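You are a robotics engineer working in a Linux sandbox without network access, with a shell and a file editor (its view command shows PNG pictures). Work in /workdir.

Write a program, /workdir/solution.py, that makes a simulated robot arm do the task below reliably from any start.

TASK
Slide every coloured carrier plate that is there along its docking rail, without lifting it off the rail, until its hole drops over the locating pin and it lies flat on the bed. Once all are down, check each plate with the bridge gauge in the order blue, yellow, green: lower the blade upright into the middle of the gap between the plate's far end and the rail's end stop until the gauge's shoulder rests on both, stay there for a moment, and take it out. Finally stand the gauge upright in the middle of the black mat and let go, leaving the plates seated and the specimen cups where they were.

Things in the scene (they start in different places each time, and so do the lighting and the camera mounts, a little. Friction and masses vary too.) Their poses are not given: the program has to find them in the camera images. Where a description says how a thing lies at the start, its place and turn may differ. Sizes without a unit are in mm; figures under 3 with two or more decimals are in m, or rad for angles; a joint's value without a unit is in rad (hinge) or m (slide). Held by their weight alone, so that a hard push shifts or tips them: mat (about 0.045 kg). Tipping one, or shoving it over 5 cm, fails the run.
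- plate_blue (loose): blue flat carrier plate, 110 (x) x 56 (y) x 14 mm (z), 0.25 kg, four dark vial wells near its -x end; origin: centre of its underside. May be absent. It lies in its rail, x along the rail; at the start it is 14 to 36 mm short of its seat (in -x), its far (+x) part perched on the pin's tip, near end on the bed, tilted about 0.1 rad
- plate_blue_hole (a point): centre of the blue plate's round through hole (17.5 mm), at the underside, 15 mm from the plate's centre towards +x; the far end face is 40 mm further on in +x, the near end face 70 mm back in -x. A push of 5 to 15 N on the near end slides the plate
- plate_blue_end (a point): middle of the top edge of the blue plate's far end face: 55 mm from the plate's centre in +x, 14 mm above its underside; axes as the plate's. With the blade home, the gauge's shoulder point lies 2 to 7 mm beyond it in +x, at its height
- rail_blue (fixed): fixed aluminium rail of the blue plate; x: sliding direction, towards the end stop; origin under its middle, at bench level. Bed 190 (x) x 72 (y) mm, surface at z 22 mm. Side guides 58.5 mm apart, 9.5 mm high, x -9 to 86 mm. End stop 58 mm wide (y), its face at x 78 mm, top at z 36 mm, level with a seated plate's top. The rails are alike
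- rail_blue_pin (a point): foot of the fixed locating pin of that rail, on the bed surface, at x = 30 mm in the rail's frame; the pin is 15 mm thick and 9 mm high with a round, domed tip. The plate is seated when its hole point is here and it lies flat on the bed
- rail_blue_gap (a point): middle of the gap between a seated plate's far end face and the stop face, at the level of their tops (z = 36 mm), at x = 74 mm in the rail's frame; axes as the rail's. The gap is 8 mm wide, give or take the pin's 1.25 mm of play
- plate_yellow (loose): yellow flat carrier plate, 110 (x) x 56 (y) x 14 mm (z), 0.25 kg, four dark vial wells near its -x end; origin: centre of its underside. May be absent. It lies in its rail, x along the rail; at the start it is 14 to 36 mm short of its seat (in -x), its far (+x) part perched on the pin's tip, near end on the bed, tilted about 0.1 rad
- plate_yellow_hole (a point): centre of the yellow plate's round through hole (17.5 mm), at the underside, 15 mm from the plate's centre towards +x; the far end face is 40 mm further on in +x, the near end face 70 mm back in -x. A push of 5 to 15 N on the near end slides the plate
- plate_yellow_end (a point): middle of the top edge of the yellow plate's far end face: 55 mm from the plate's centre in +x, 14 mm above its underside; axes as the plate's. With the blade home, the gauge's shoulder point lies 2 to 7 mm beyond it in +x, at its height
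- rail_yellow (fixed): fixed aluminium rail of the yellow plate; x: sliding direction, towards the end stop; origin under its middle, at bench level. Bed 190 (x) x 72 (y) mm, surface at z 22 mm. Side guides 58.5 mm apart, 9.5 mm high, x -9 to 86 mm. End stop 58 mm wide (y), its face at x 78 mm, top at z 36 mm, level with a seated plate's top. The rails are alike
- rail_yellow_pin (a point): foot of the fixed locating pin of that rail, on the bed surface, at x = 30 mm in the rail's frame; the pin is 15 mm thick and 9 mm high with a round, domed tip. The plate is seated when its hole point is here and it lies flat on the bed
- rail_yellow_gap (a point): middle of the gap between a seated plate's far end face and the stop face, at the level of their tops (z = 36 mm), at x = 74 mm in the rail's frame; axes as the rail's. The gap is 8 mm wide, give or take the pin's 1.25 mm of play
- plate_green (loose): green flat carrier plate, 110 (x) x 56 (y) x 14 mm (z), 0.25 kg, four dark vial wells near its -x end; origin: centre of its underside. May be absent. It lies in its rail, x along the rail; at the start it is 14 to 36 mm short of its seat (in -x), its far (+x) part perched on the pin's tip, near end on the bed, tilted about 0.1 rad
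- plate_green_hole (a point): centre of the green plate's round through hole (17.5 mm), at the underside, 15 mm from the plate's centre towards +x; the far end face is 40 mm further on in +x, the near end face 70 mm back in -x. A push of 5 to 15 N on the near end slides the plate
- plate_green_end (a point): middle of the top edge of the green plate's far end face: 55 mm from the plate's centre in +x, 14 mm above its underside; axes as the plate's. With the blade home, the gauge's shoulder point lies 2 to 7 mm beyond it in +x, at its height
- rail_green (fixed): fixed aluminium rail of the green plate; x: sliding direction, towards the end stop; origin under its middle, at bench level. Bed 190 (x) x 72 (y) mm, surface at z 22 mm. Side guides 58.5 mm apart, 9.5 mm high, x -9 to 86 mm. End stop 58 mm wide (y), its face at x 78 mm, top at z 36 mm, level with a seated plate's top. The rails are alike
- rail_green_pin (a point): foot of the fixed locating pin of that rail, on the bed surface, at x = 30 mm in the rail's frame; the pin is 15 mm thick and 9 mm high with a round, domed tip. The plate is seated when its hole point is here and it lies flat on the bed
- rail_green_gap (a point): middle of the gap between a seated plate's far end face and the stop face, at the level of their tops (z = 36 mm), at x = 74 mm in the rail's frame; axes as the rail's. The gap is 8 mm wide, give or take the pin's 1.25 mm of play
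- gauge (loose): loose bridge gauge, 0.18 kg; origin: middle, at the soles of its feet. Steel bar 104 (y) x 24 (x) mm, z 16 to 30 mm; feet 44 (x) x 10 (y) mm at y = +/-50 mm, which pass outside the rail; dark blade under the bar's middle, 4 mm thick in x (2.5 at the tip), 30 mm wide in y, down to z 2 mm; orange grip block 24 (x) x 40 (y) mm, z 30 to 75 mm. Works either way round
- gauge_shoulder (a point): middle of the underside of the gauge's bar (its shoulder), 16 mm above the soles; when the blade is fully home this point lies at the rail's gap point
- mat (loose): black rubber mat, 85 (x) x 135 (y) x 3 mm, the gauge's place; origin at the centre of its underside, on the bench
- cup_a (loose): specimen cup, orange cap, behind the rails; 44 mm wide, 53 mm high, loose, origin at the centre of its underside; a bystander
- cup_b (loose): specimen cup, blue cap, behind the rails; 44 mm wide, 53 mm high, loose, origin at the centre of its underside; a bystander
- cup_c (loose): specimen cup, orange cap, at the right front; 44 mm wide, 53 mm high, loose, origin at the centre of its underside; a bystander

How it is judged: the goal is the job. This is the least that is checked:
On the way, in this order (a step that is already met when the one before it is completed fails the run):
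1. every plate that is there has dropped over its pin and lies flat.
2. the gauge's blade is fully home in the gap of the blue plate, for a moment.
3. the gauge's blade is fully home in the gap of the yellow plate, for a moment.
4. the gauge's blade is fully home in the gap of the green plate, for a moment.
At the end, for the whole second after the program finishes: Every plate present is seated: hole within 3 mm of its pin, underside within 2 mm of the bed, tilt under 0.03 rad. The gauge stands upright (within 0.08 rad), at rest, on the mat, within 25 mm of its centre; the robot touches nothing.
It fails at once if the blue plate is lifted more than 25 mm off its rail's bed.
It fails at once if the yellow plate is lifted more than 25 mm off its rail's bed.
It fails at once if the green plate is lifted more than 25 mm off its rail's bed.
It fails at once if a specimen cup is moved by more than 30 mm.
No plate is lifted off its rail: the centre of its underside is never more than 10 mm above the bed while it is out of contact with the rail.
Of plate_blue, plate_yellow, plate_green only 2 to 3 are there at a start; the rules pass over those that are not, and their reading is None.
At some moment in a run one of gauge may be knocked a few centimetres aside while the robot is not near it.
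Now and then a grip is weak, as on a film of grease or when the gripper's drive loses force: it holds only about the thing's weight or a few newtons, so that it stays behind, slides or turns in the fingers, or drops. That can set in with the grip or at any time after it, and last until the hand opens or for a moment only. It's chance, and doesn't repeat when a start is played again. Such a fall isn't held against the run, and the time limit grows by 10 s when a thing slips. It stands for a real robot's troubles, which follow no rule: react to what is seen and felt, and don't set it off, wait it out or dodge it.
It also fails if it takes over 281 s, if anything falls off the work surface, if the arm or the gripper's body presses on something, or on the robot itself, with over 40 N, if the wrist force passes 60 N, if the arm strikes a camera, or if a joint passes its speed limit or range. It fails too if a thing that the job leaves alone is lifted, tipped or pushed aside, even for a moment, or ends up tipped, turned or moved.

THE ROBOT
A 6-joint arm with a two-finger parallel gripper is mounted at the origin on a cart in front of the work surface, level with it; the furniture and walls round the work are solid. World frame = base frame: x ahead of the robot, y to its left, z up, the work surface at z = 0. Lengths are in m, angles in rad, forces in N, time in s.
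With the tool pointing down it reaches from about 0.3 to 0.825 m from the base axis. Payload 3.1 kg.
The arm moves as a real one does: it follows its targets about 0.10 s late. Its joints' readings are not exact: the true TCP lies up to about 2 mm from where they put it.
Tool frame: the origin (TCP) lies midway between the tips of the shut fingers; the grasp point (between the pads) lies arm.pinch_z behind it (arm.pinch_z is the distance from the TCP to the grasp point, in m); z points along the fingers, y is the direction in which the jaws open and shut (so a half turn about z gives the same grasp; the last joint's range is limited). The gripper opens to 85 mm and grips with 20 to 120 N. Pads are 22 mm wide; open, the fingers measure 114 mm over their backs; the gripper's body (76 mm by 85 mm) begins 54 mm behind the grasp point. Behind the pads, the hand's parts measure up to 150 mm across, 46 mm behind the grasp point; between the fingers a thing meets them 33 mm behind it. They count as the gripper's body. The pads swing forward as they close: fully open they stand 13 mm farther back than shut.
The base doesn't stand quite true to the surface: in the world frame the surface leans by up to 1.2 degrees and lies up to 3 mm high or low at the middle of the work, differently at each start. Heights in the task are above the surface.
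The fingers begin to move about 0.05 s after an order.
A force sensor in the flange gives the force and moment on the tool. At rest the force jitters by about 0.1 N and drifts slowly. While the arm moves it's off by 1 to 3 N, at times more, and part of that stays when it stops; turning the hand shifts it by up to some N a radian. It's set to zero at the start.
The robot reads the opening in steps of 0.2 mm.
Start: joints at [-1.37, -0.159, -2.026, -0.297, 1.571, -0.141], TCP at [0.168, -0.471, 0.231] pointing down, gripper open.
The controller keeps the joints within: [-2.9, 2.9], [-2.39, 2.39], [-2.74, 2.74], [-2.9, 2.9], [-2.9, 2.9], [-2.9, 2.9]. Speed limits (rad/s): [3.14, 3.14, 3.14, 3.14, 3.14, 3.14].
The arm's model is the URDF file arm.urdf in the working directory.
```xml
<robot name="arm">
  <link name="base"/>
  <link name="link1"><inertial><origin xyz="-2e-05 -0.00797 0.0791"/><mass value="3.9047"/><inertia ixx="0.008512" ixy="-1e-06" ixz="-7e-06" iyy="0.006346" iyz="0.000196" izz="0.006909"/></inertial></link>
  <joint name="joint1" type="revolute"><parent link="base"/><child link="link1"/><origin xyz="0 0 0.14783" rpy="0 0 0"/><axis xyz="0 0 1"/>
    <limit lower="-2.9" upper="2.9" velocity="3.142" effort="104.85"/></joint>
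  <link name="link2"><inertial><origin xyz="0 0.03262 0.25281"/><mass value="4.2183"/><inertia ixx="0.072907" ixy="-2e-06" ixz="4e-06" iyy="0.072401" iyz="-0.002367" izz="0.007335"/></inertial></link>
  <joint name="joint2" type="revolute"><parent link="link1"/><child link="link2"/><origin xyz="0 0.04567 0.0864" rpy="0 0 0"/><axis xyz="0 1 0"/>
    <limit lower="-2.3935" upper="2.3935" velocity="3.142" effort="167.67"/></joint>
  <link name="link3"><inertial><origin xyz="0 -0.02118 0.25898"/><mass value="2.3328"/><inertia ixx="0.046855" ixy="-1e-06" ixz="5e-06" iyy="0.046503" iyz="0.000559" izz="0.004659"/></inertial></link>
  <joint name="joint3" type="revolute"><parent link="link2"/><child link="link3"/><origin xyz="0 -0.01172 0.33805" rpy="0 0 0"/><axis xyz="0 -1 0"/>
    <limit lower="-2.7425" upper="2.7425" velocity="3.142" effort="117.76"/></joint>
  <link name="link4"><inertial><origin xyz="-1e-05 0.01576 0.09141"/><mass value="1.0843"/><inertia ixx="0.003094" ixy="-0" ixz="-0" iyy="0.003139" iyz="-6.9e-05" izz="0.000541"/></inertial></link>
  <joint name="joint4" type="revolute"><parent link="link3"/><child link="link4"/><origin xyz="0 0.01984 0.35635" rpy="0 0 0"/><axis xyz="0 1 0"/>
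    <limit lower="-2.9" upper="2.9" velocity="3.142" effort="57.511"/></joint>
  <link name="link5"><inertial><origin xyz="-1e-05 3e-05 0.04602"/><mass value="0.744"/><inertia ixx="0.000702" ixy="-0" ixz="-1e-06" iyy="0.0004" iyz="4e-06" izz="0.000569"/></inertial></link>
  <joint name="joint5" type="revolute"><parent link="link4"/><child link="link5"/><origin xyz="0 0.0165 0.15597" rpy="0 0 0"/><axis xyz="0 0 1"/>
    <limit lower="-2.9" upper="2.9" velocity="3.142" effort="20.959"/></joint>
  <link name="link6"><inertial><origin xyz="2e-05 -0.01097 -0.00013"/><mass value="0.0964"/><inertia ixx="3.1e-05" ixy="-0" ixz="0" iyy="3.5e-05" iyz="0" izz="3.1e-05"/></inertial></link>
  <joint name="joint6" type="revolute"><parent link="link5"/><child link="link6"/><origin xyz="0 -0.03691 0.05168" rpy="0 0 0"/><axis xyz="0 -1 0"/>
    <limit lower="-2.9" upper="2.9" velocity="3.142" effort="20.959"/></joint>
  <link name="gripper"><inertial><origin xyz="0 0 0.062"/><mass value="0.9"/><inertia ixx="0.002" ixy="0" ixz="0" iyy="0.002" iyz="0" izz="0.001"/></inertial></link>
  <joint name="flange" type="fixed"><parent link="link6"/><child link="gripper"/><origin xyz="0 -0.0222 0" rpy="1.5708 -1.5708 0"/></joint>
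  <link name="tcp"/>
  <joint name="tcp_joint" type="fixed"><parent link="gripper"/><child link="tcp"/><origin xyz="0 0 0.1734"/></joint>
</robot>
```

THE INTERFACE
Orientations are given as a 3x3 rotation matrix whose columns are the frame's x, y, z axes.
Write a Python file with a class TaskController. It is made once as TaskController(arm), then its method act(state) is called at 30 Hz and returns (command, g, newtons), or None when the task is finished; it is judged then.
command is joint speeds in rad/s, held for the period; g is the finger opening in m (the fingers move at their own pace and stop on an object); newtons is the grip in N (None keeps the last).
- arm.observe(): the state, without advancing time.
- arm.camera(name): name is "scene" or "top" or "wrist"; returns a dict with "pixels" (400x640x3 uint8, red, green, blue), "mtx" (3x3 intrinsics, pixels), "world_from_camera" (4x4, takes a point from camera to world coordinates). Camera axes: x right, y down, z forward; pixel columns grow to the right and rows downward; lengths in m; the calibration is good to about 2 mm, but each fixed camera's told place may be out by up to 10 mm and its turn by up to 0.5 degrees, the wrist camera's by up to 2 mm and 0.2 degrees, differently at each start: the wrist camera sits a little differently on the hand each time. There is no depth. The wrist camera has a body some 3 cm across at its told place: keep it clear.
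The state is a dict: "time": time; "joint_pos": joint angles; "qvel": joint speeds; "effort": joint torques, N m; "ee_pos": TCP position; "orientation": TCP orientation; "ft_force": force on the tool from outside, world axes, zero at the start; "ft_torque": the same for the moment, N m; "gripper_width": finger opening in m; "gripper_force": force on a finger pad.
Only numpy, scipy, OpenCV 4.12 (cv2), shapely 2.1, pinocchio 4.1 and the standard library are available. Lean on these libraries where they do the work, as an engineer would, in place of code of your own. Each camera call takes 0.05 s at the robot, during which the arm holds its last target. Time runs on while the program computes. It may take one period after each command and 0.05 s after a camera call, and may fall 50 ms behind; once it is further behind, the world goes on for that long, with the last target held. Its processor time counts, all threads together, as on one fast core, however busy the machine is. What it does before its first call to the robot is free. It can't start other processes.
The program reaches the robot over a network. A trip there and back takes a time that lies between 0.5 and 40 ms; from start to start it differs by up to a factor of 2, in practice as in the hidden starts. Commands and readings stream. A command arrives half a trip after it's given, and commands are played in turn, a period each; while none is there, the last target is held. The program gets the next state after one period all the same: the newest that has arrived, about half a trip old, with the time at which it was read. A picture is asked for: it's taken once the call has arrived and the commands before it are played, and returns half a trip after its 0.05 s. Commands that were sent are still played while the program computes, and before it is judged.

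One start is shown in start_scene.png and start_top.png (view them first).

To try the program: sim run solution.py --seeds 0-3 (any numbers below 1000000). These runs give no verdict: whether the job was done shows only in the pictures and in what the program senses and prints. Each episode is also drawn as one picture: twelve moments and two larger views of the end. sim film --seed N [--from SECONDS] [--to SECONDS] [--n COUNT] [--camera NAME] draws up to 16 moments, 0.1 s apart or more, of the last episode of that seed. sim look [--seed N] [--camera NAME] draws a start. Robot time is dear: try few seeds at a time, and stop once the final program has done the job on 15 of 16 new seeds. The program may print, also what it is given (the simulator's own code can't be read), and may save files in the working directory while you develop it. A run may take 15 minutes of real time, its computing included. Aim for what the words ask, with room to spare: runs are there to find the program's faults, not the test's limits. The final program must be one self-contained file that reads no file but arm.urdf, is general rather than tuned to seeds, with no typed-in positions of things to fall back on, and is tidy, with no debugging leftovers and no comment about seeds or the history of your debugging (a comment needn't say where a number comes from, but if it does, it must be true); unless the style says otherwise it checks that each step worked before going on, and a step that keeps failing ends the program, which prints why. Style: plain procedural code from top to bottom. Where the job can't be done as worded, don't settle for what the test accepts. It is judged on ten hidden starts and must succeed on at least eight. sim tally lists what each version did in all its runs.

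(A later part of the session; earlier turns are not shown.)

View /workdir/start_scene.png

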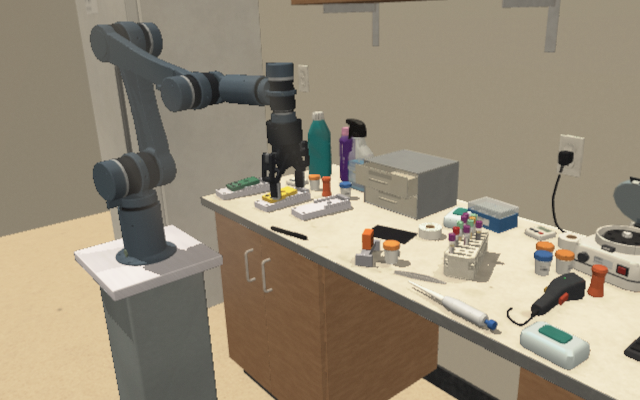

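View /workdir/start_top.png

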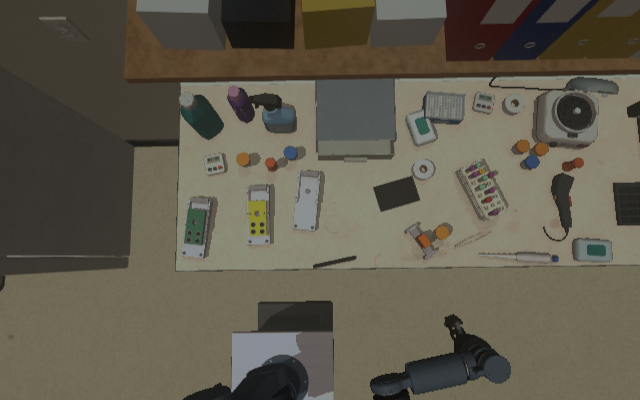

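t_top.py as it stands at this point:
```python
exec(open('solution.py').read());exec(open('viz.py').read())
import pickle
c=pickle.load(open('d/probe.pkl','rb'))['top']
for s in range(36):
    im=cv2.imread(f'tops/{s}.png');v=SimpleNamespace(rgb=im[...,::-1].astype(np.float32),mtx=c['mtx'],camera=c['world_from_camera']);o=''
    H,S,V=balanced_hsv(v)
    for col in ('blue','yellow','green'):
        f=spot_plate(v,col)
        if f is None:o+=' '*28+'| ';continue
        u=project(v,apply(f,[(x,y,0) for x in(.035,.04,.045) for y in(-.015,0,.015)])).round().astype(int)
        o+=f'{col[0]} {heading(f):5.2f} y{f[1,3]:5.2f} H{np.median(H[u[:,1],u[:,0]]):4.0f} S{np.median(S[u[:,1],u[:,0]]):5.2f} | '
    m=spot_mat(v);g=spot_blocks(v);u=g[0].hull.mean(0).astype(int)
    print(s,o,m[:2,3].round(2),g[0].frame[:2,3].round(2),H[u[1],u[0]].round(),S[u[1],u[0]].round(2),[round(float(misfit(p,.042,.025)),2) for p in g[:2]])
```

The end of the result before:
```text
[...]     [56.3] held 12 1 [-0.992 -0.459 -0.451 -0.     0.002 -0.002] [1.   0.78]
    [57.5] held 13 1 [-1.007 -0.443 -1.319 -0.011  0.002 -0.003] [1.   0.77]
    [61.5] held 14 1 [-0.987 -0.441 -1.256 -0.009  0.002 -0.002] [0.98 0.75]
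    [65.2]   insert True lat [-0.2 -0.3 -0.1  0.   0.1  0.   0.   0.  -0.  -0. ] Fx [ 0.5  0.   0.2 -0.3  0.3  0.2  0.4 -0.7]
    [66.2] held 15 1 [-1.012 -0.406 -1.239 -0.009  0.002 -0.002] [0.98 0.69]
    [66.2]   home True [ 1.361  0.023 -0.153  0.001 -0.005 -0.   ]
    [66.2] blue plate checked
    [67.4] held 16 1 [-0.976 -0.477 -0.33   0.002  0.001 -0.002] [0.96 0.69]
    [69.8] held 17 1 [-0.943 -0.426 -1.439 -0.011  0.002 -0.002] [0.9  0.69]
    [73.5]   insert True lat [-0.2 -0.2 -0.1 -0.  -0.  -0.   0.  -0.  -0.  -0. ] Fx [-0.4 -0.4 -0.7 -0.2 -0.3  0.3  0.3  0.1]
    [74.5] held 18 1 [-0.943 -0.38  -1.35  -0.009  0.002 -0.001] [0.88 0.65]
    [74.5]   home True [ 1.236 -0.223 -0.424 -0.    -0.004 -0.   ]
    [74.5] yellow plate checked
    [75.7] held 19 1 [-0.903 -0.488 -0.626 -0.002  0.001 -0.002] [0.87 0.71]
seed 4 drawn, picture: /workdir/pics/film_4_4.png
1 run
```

```bash
cd /workdir; sim film --seed 4 --from 74.5 --to 77.7 --n 12
```

View /workdir/pics/film_4_4.png

```text
picture: /workdir/pics/part_0_4.png
```

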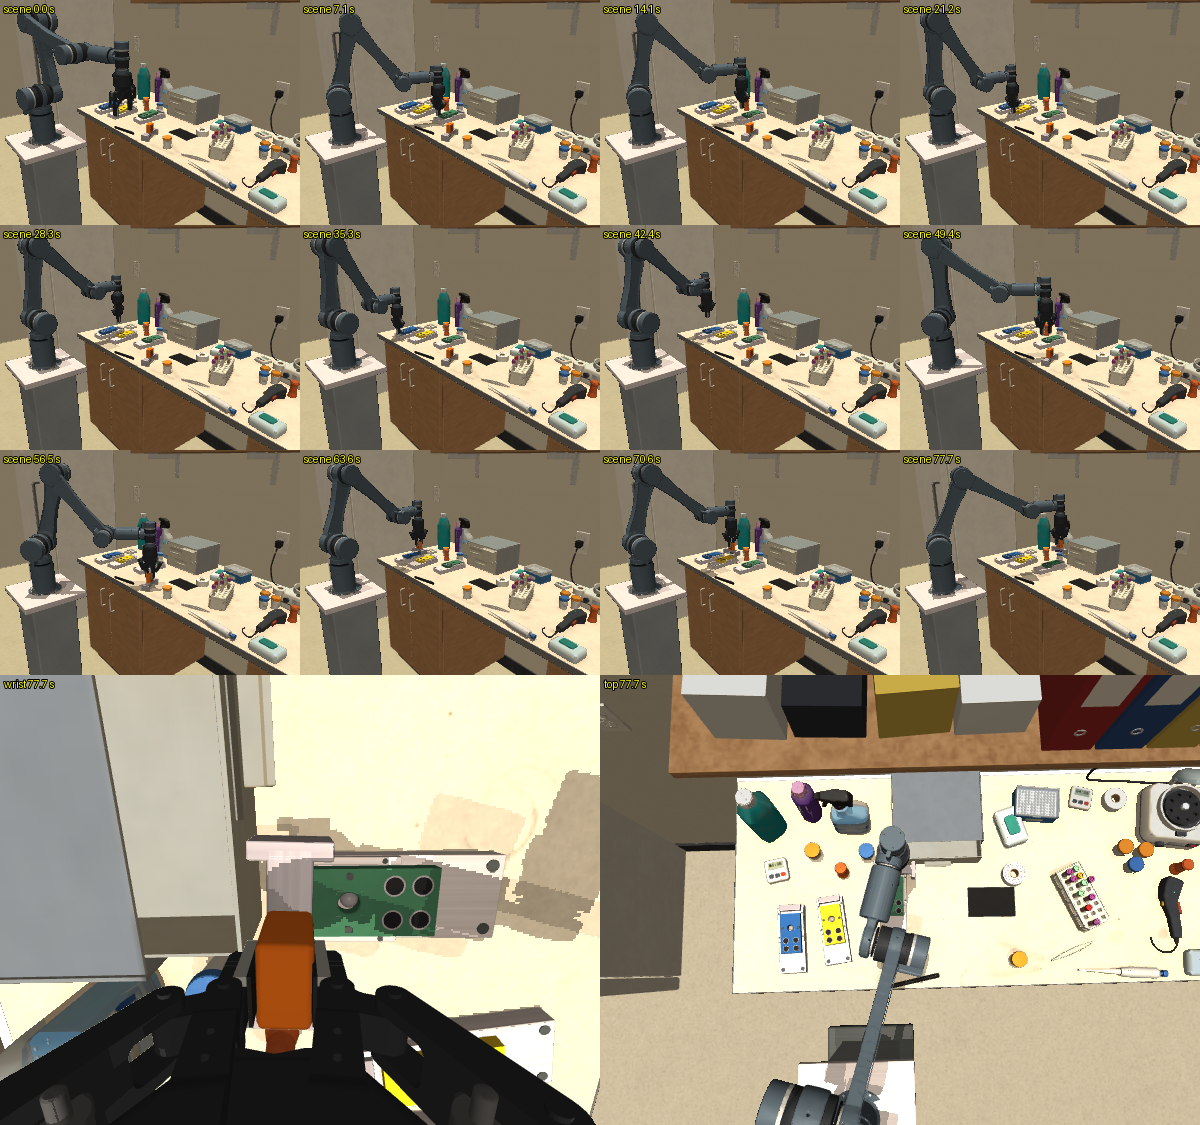

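```bash
cd /workdir; sim film --seed 4 --from 76.8 --to 77.7 --n 9 --camera wrist
```

View /workdir/pics/part_0_4.png

View /workdir/pics/part_1_4.png

```text
picture: /workdir/pics/part_1_4.png
```

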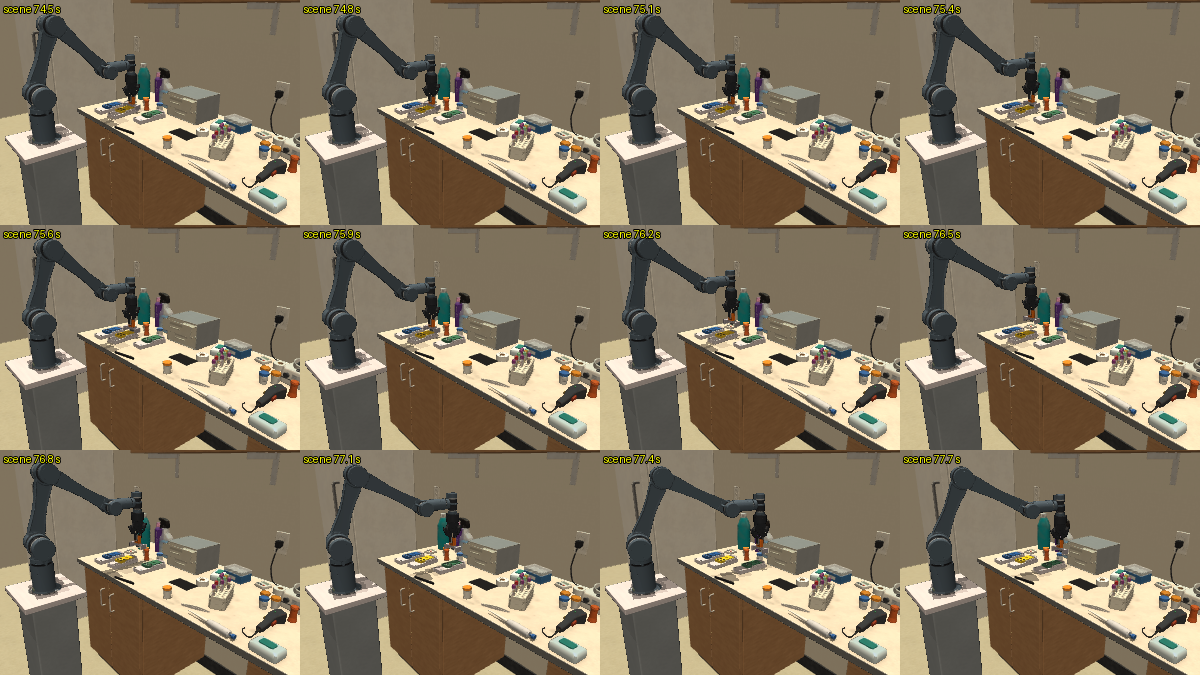

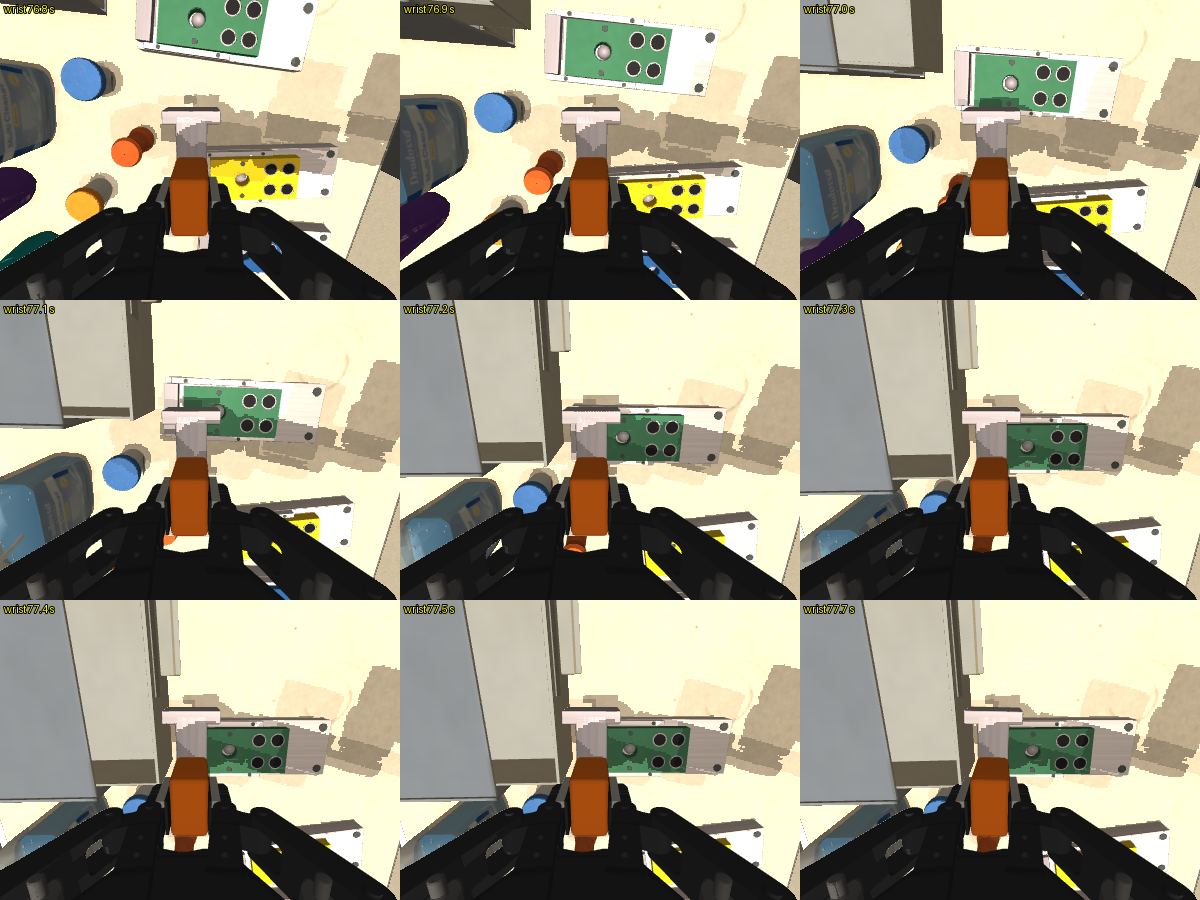

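```bash
cd /workdir; python - <<'E'
import cv2,pickle,numpy as np
from types import SimpleNamespace
D,l=pickle.load(open('d/collect.pkl','rb'))
a=cv2.resize(D['scene']['pixels'][150:250,310:470,::-1],None,fx=6,fy=6,interpolation=cv2.INTER_CUBIC)
b=cv2.resize(D['top']['pixels'][100:200,280:440,::-1],None,fx=6,fy=6,interpolation=cv2.INTER_CUBIC)
X,L=pickle.load(open('d/x1.pkl','rb'))
c=cv2.resize(X['g0'].rgb[150:400,0:400,::-1].astype(np.uint8),(960,600))
d=cv2.resize(cv2.imread('pics/film_4_4.png')[675:1050,0:600],(960,600))
cv2.imwrite('m.png',np.vstack([np.hstack([a,b]),np.hstack([c,d])]))
E
```

View /workdir/m.png

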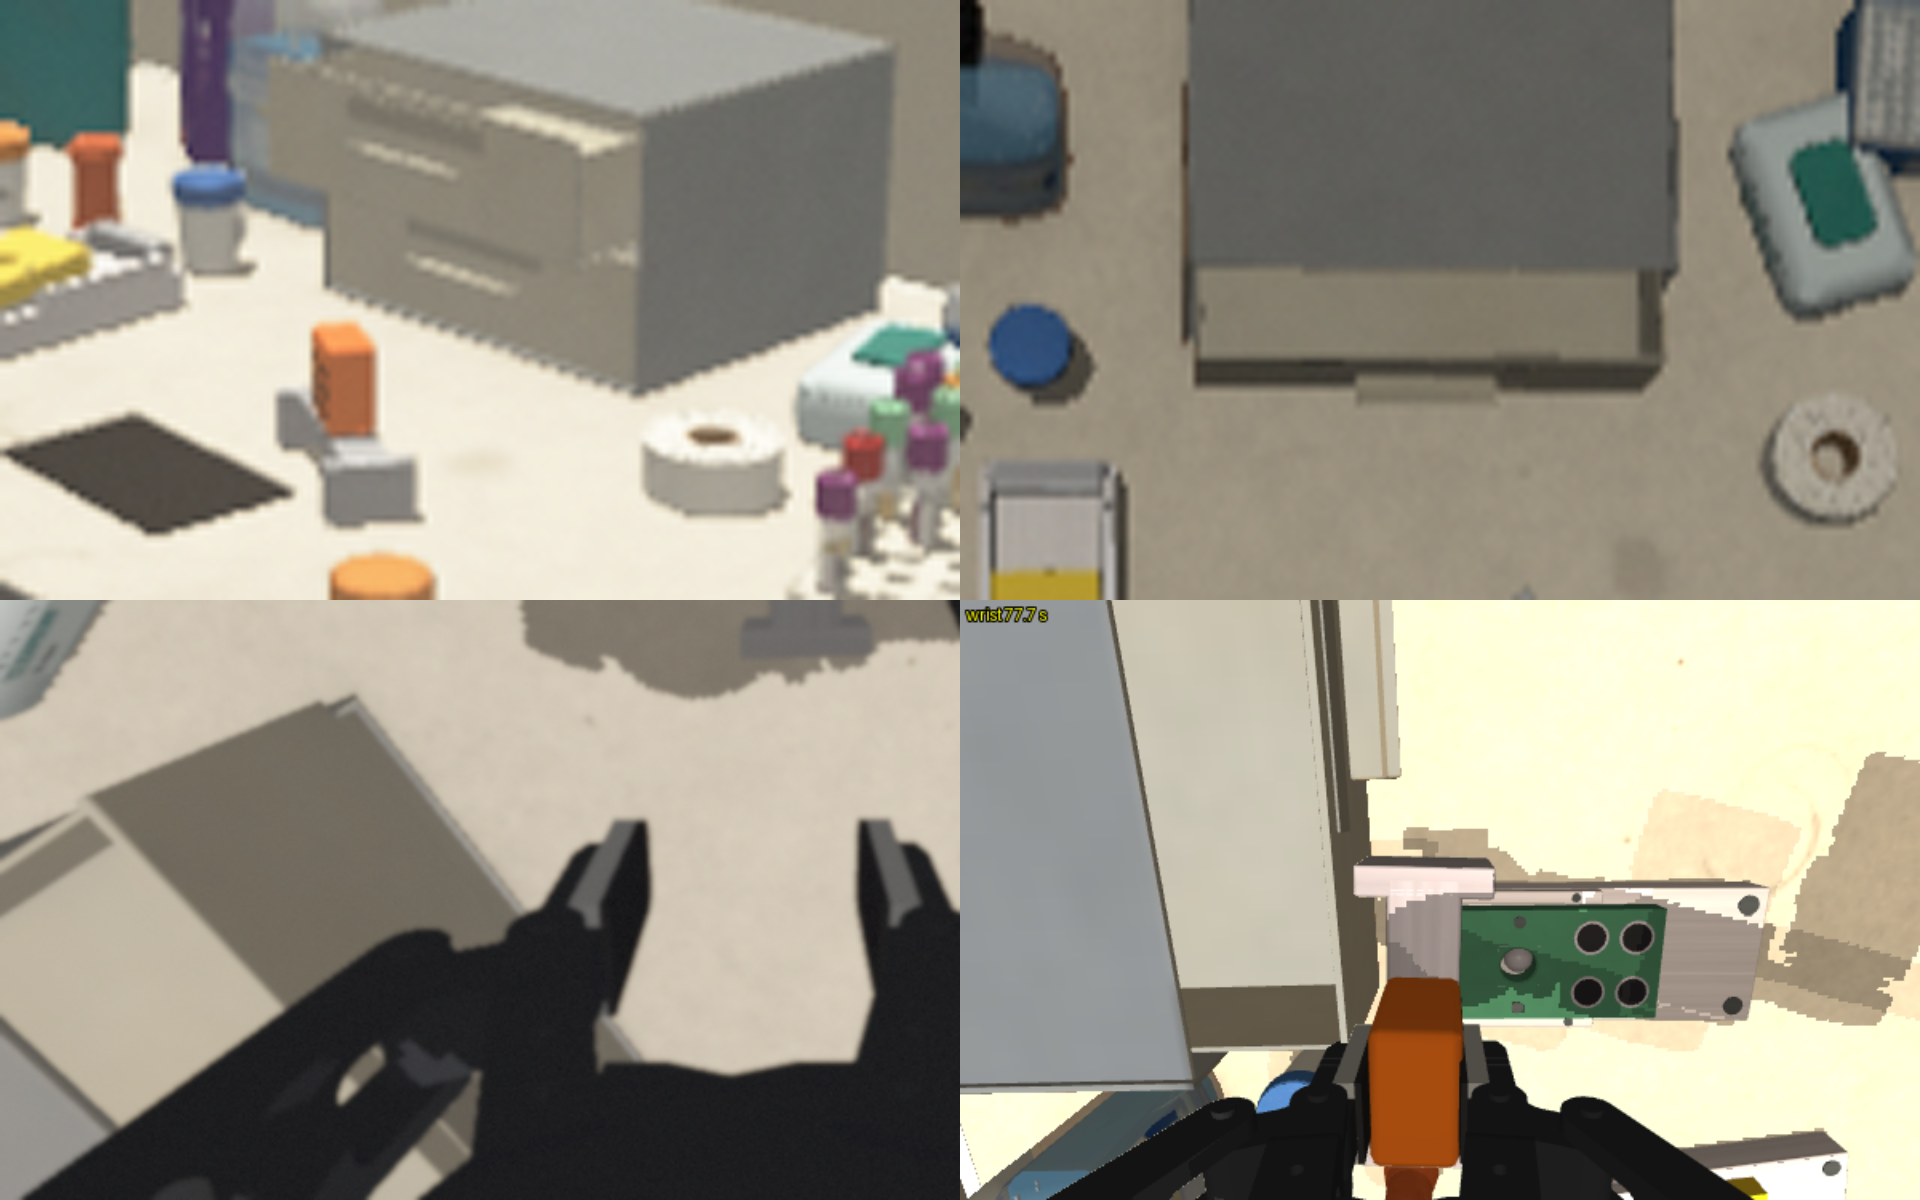

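```bash
cd /workdir; cat > t_dr.py <<'E'
exec(open('solution.py').read());exec(open('viz.py').read())
import pickle
D,l=pickle.load(open('d/collect.pkl','rb'))
def tri(*a):
    A=np.zeros((3,3));b=np.zeros(3)
    for k,uv in a:
        c=D[k];T=c['world_from_camera'];d=T[:3,:3]@np.linalg.solve(c['mtx'],[*uv,1]);d/=np.linalg.norm(d);P=np.eye(3)-np.outer(d,d);A+=P;b+=P@T[:3,3]
    return np.linalg.solve(A,b)
S=lambda x,y:('scene',(310+x/6-.5,150+y/6-.5));T=lambda x,y:('top',(280+(x-960)/6-.5,100+y/6-.5))
print('drawer top right',tri(S(580,155),T(1660,360)),'bottom',tri(S(582,262),T(1645,390)),'top left',tri(S(268,62),T(1197,358)))
print('handle',tri(S(455,178),T(1497,402)),tri(S(350,146),T(1357,402)),'box',tri(S(640,115),T(1677,272)))
print('red top',tri(S(95,140),('top',(271,167.5))),'cup top',tri(S(208,175),T(1031,343)))
c=D['top'];ims=[]
for s in range(36):
    im=cv2.imread(f'tops/{s}.png');v=SimpleNamespace(rgb=im[...,::-1].astype(np.float32),mtx=c['mtx'],camera=c['world_from_camera'])
    m=spot_mat(v);ps=[p for p in(spot_plate(v,k) for k in ORDER) if p is not None];p=min(ps,key=lambda p:p[1,3])
    if m[0,3]>.615 or (p[0,3]>.54 and p[1,3]<-.07):
        i=cv2.resize(im[130:230,270:410],None,fx=3.4,fy=3.4,interpolation=cv2.INTER_CUBIC);cv2.putText(i,str(s),(5,20),0,.7,(0,0,255),2);ims.append(i)
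mont(ims,4)
E
python t_dr.py
```

View /workdir/m.png

```text
drawer top right [ 0.6898 -0.3507  0.1427] bottom [ 0.6879 -0.3533  0.0876] top left [ 0.6878 -0.1243  0.153 ]
handle [ 0.6758 -0.275   0.1184] [ 0.6729 -0.2037  0.1233] box [ 0.729  -0.3567  0.1567]
red top [0.6799 0.0221 0.0824] cup top [ 0.7168 -0.038   0.0651]
```

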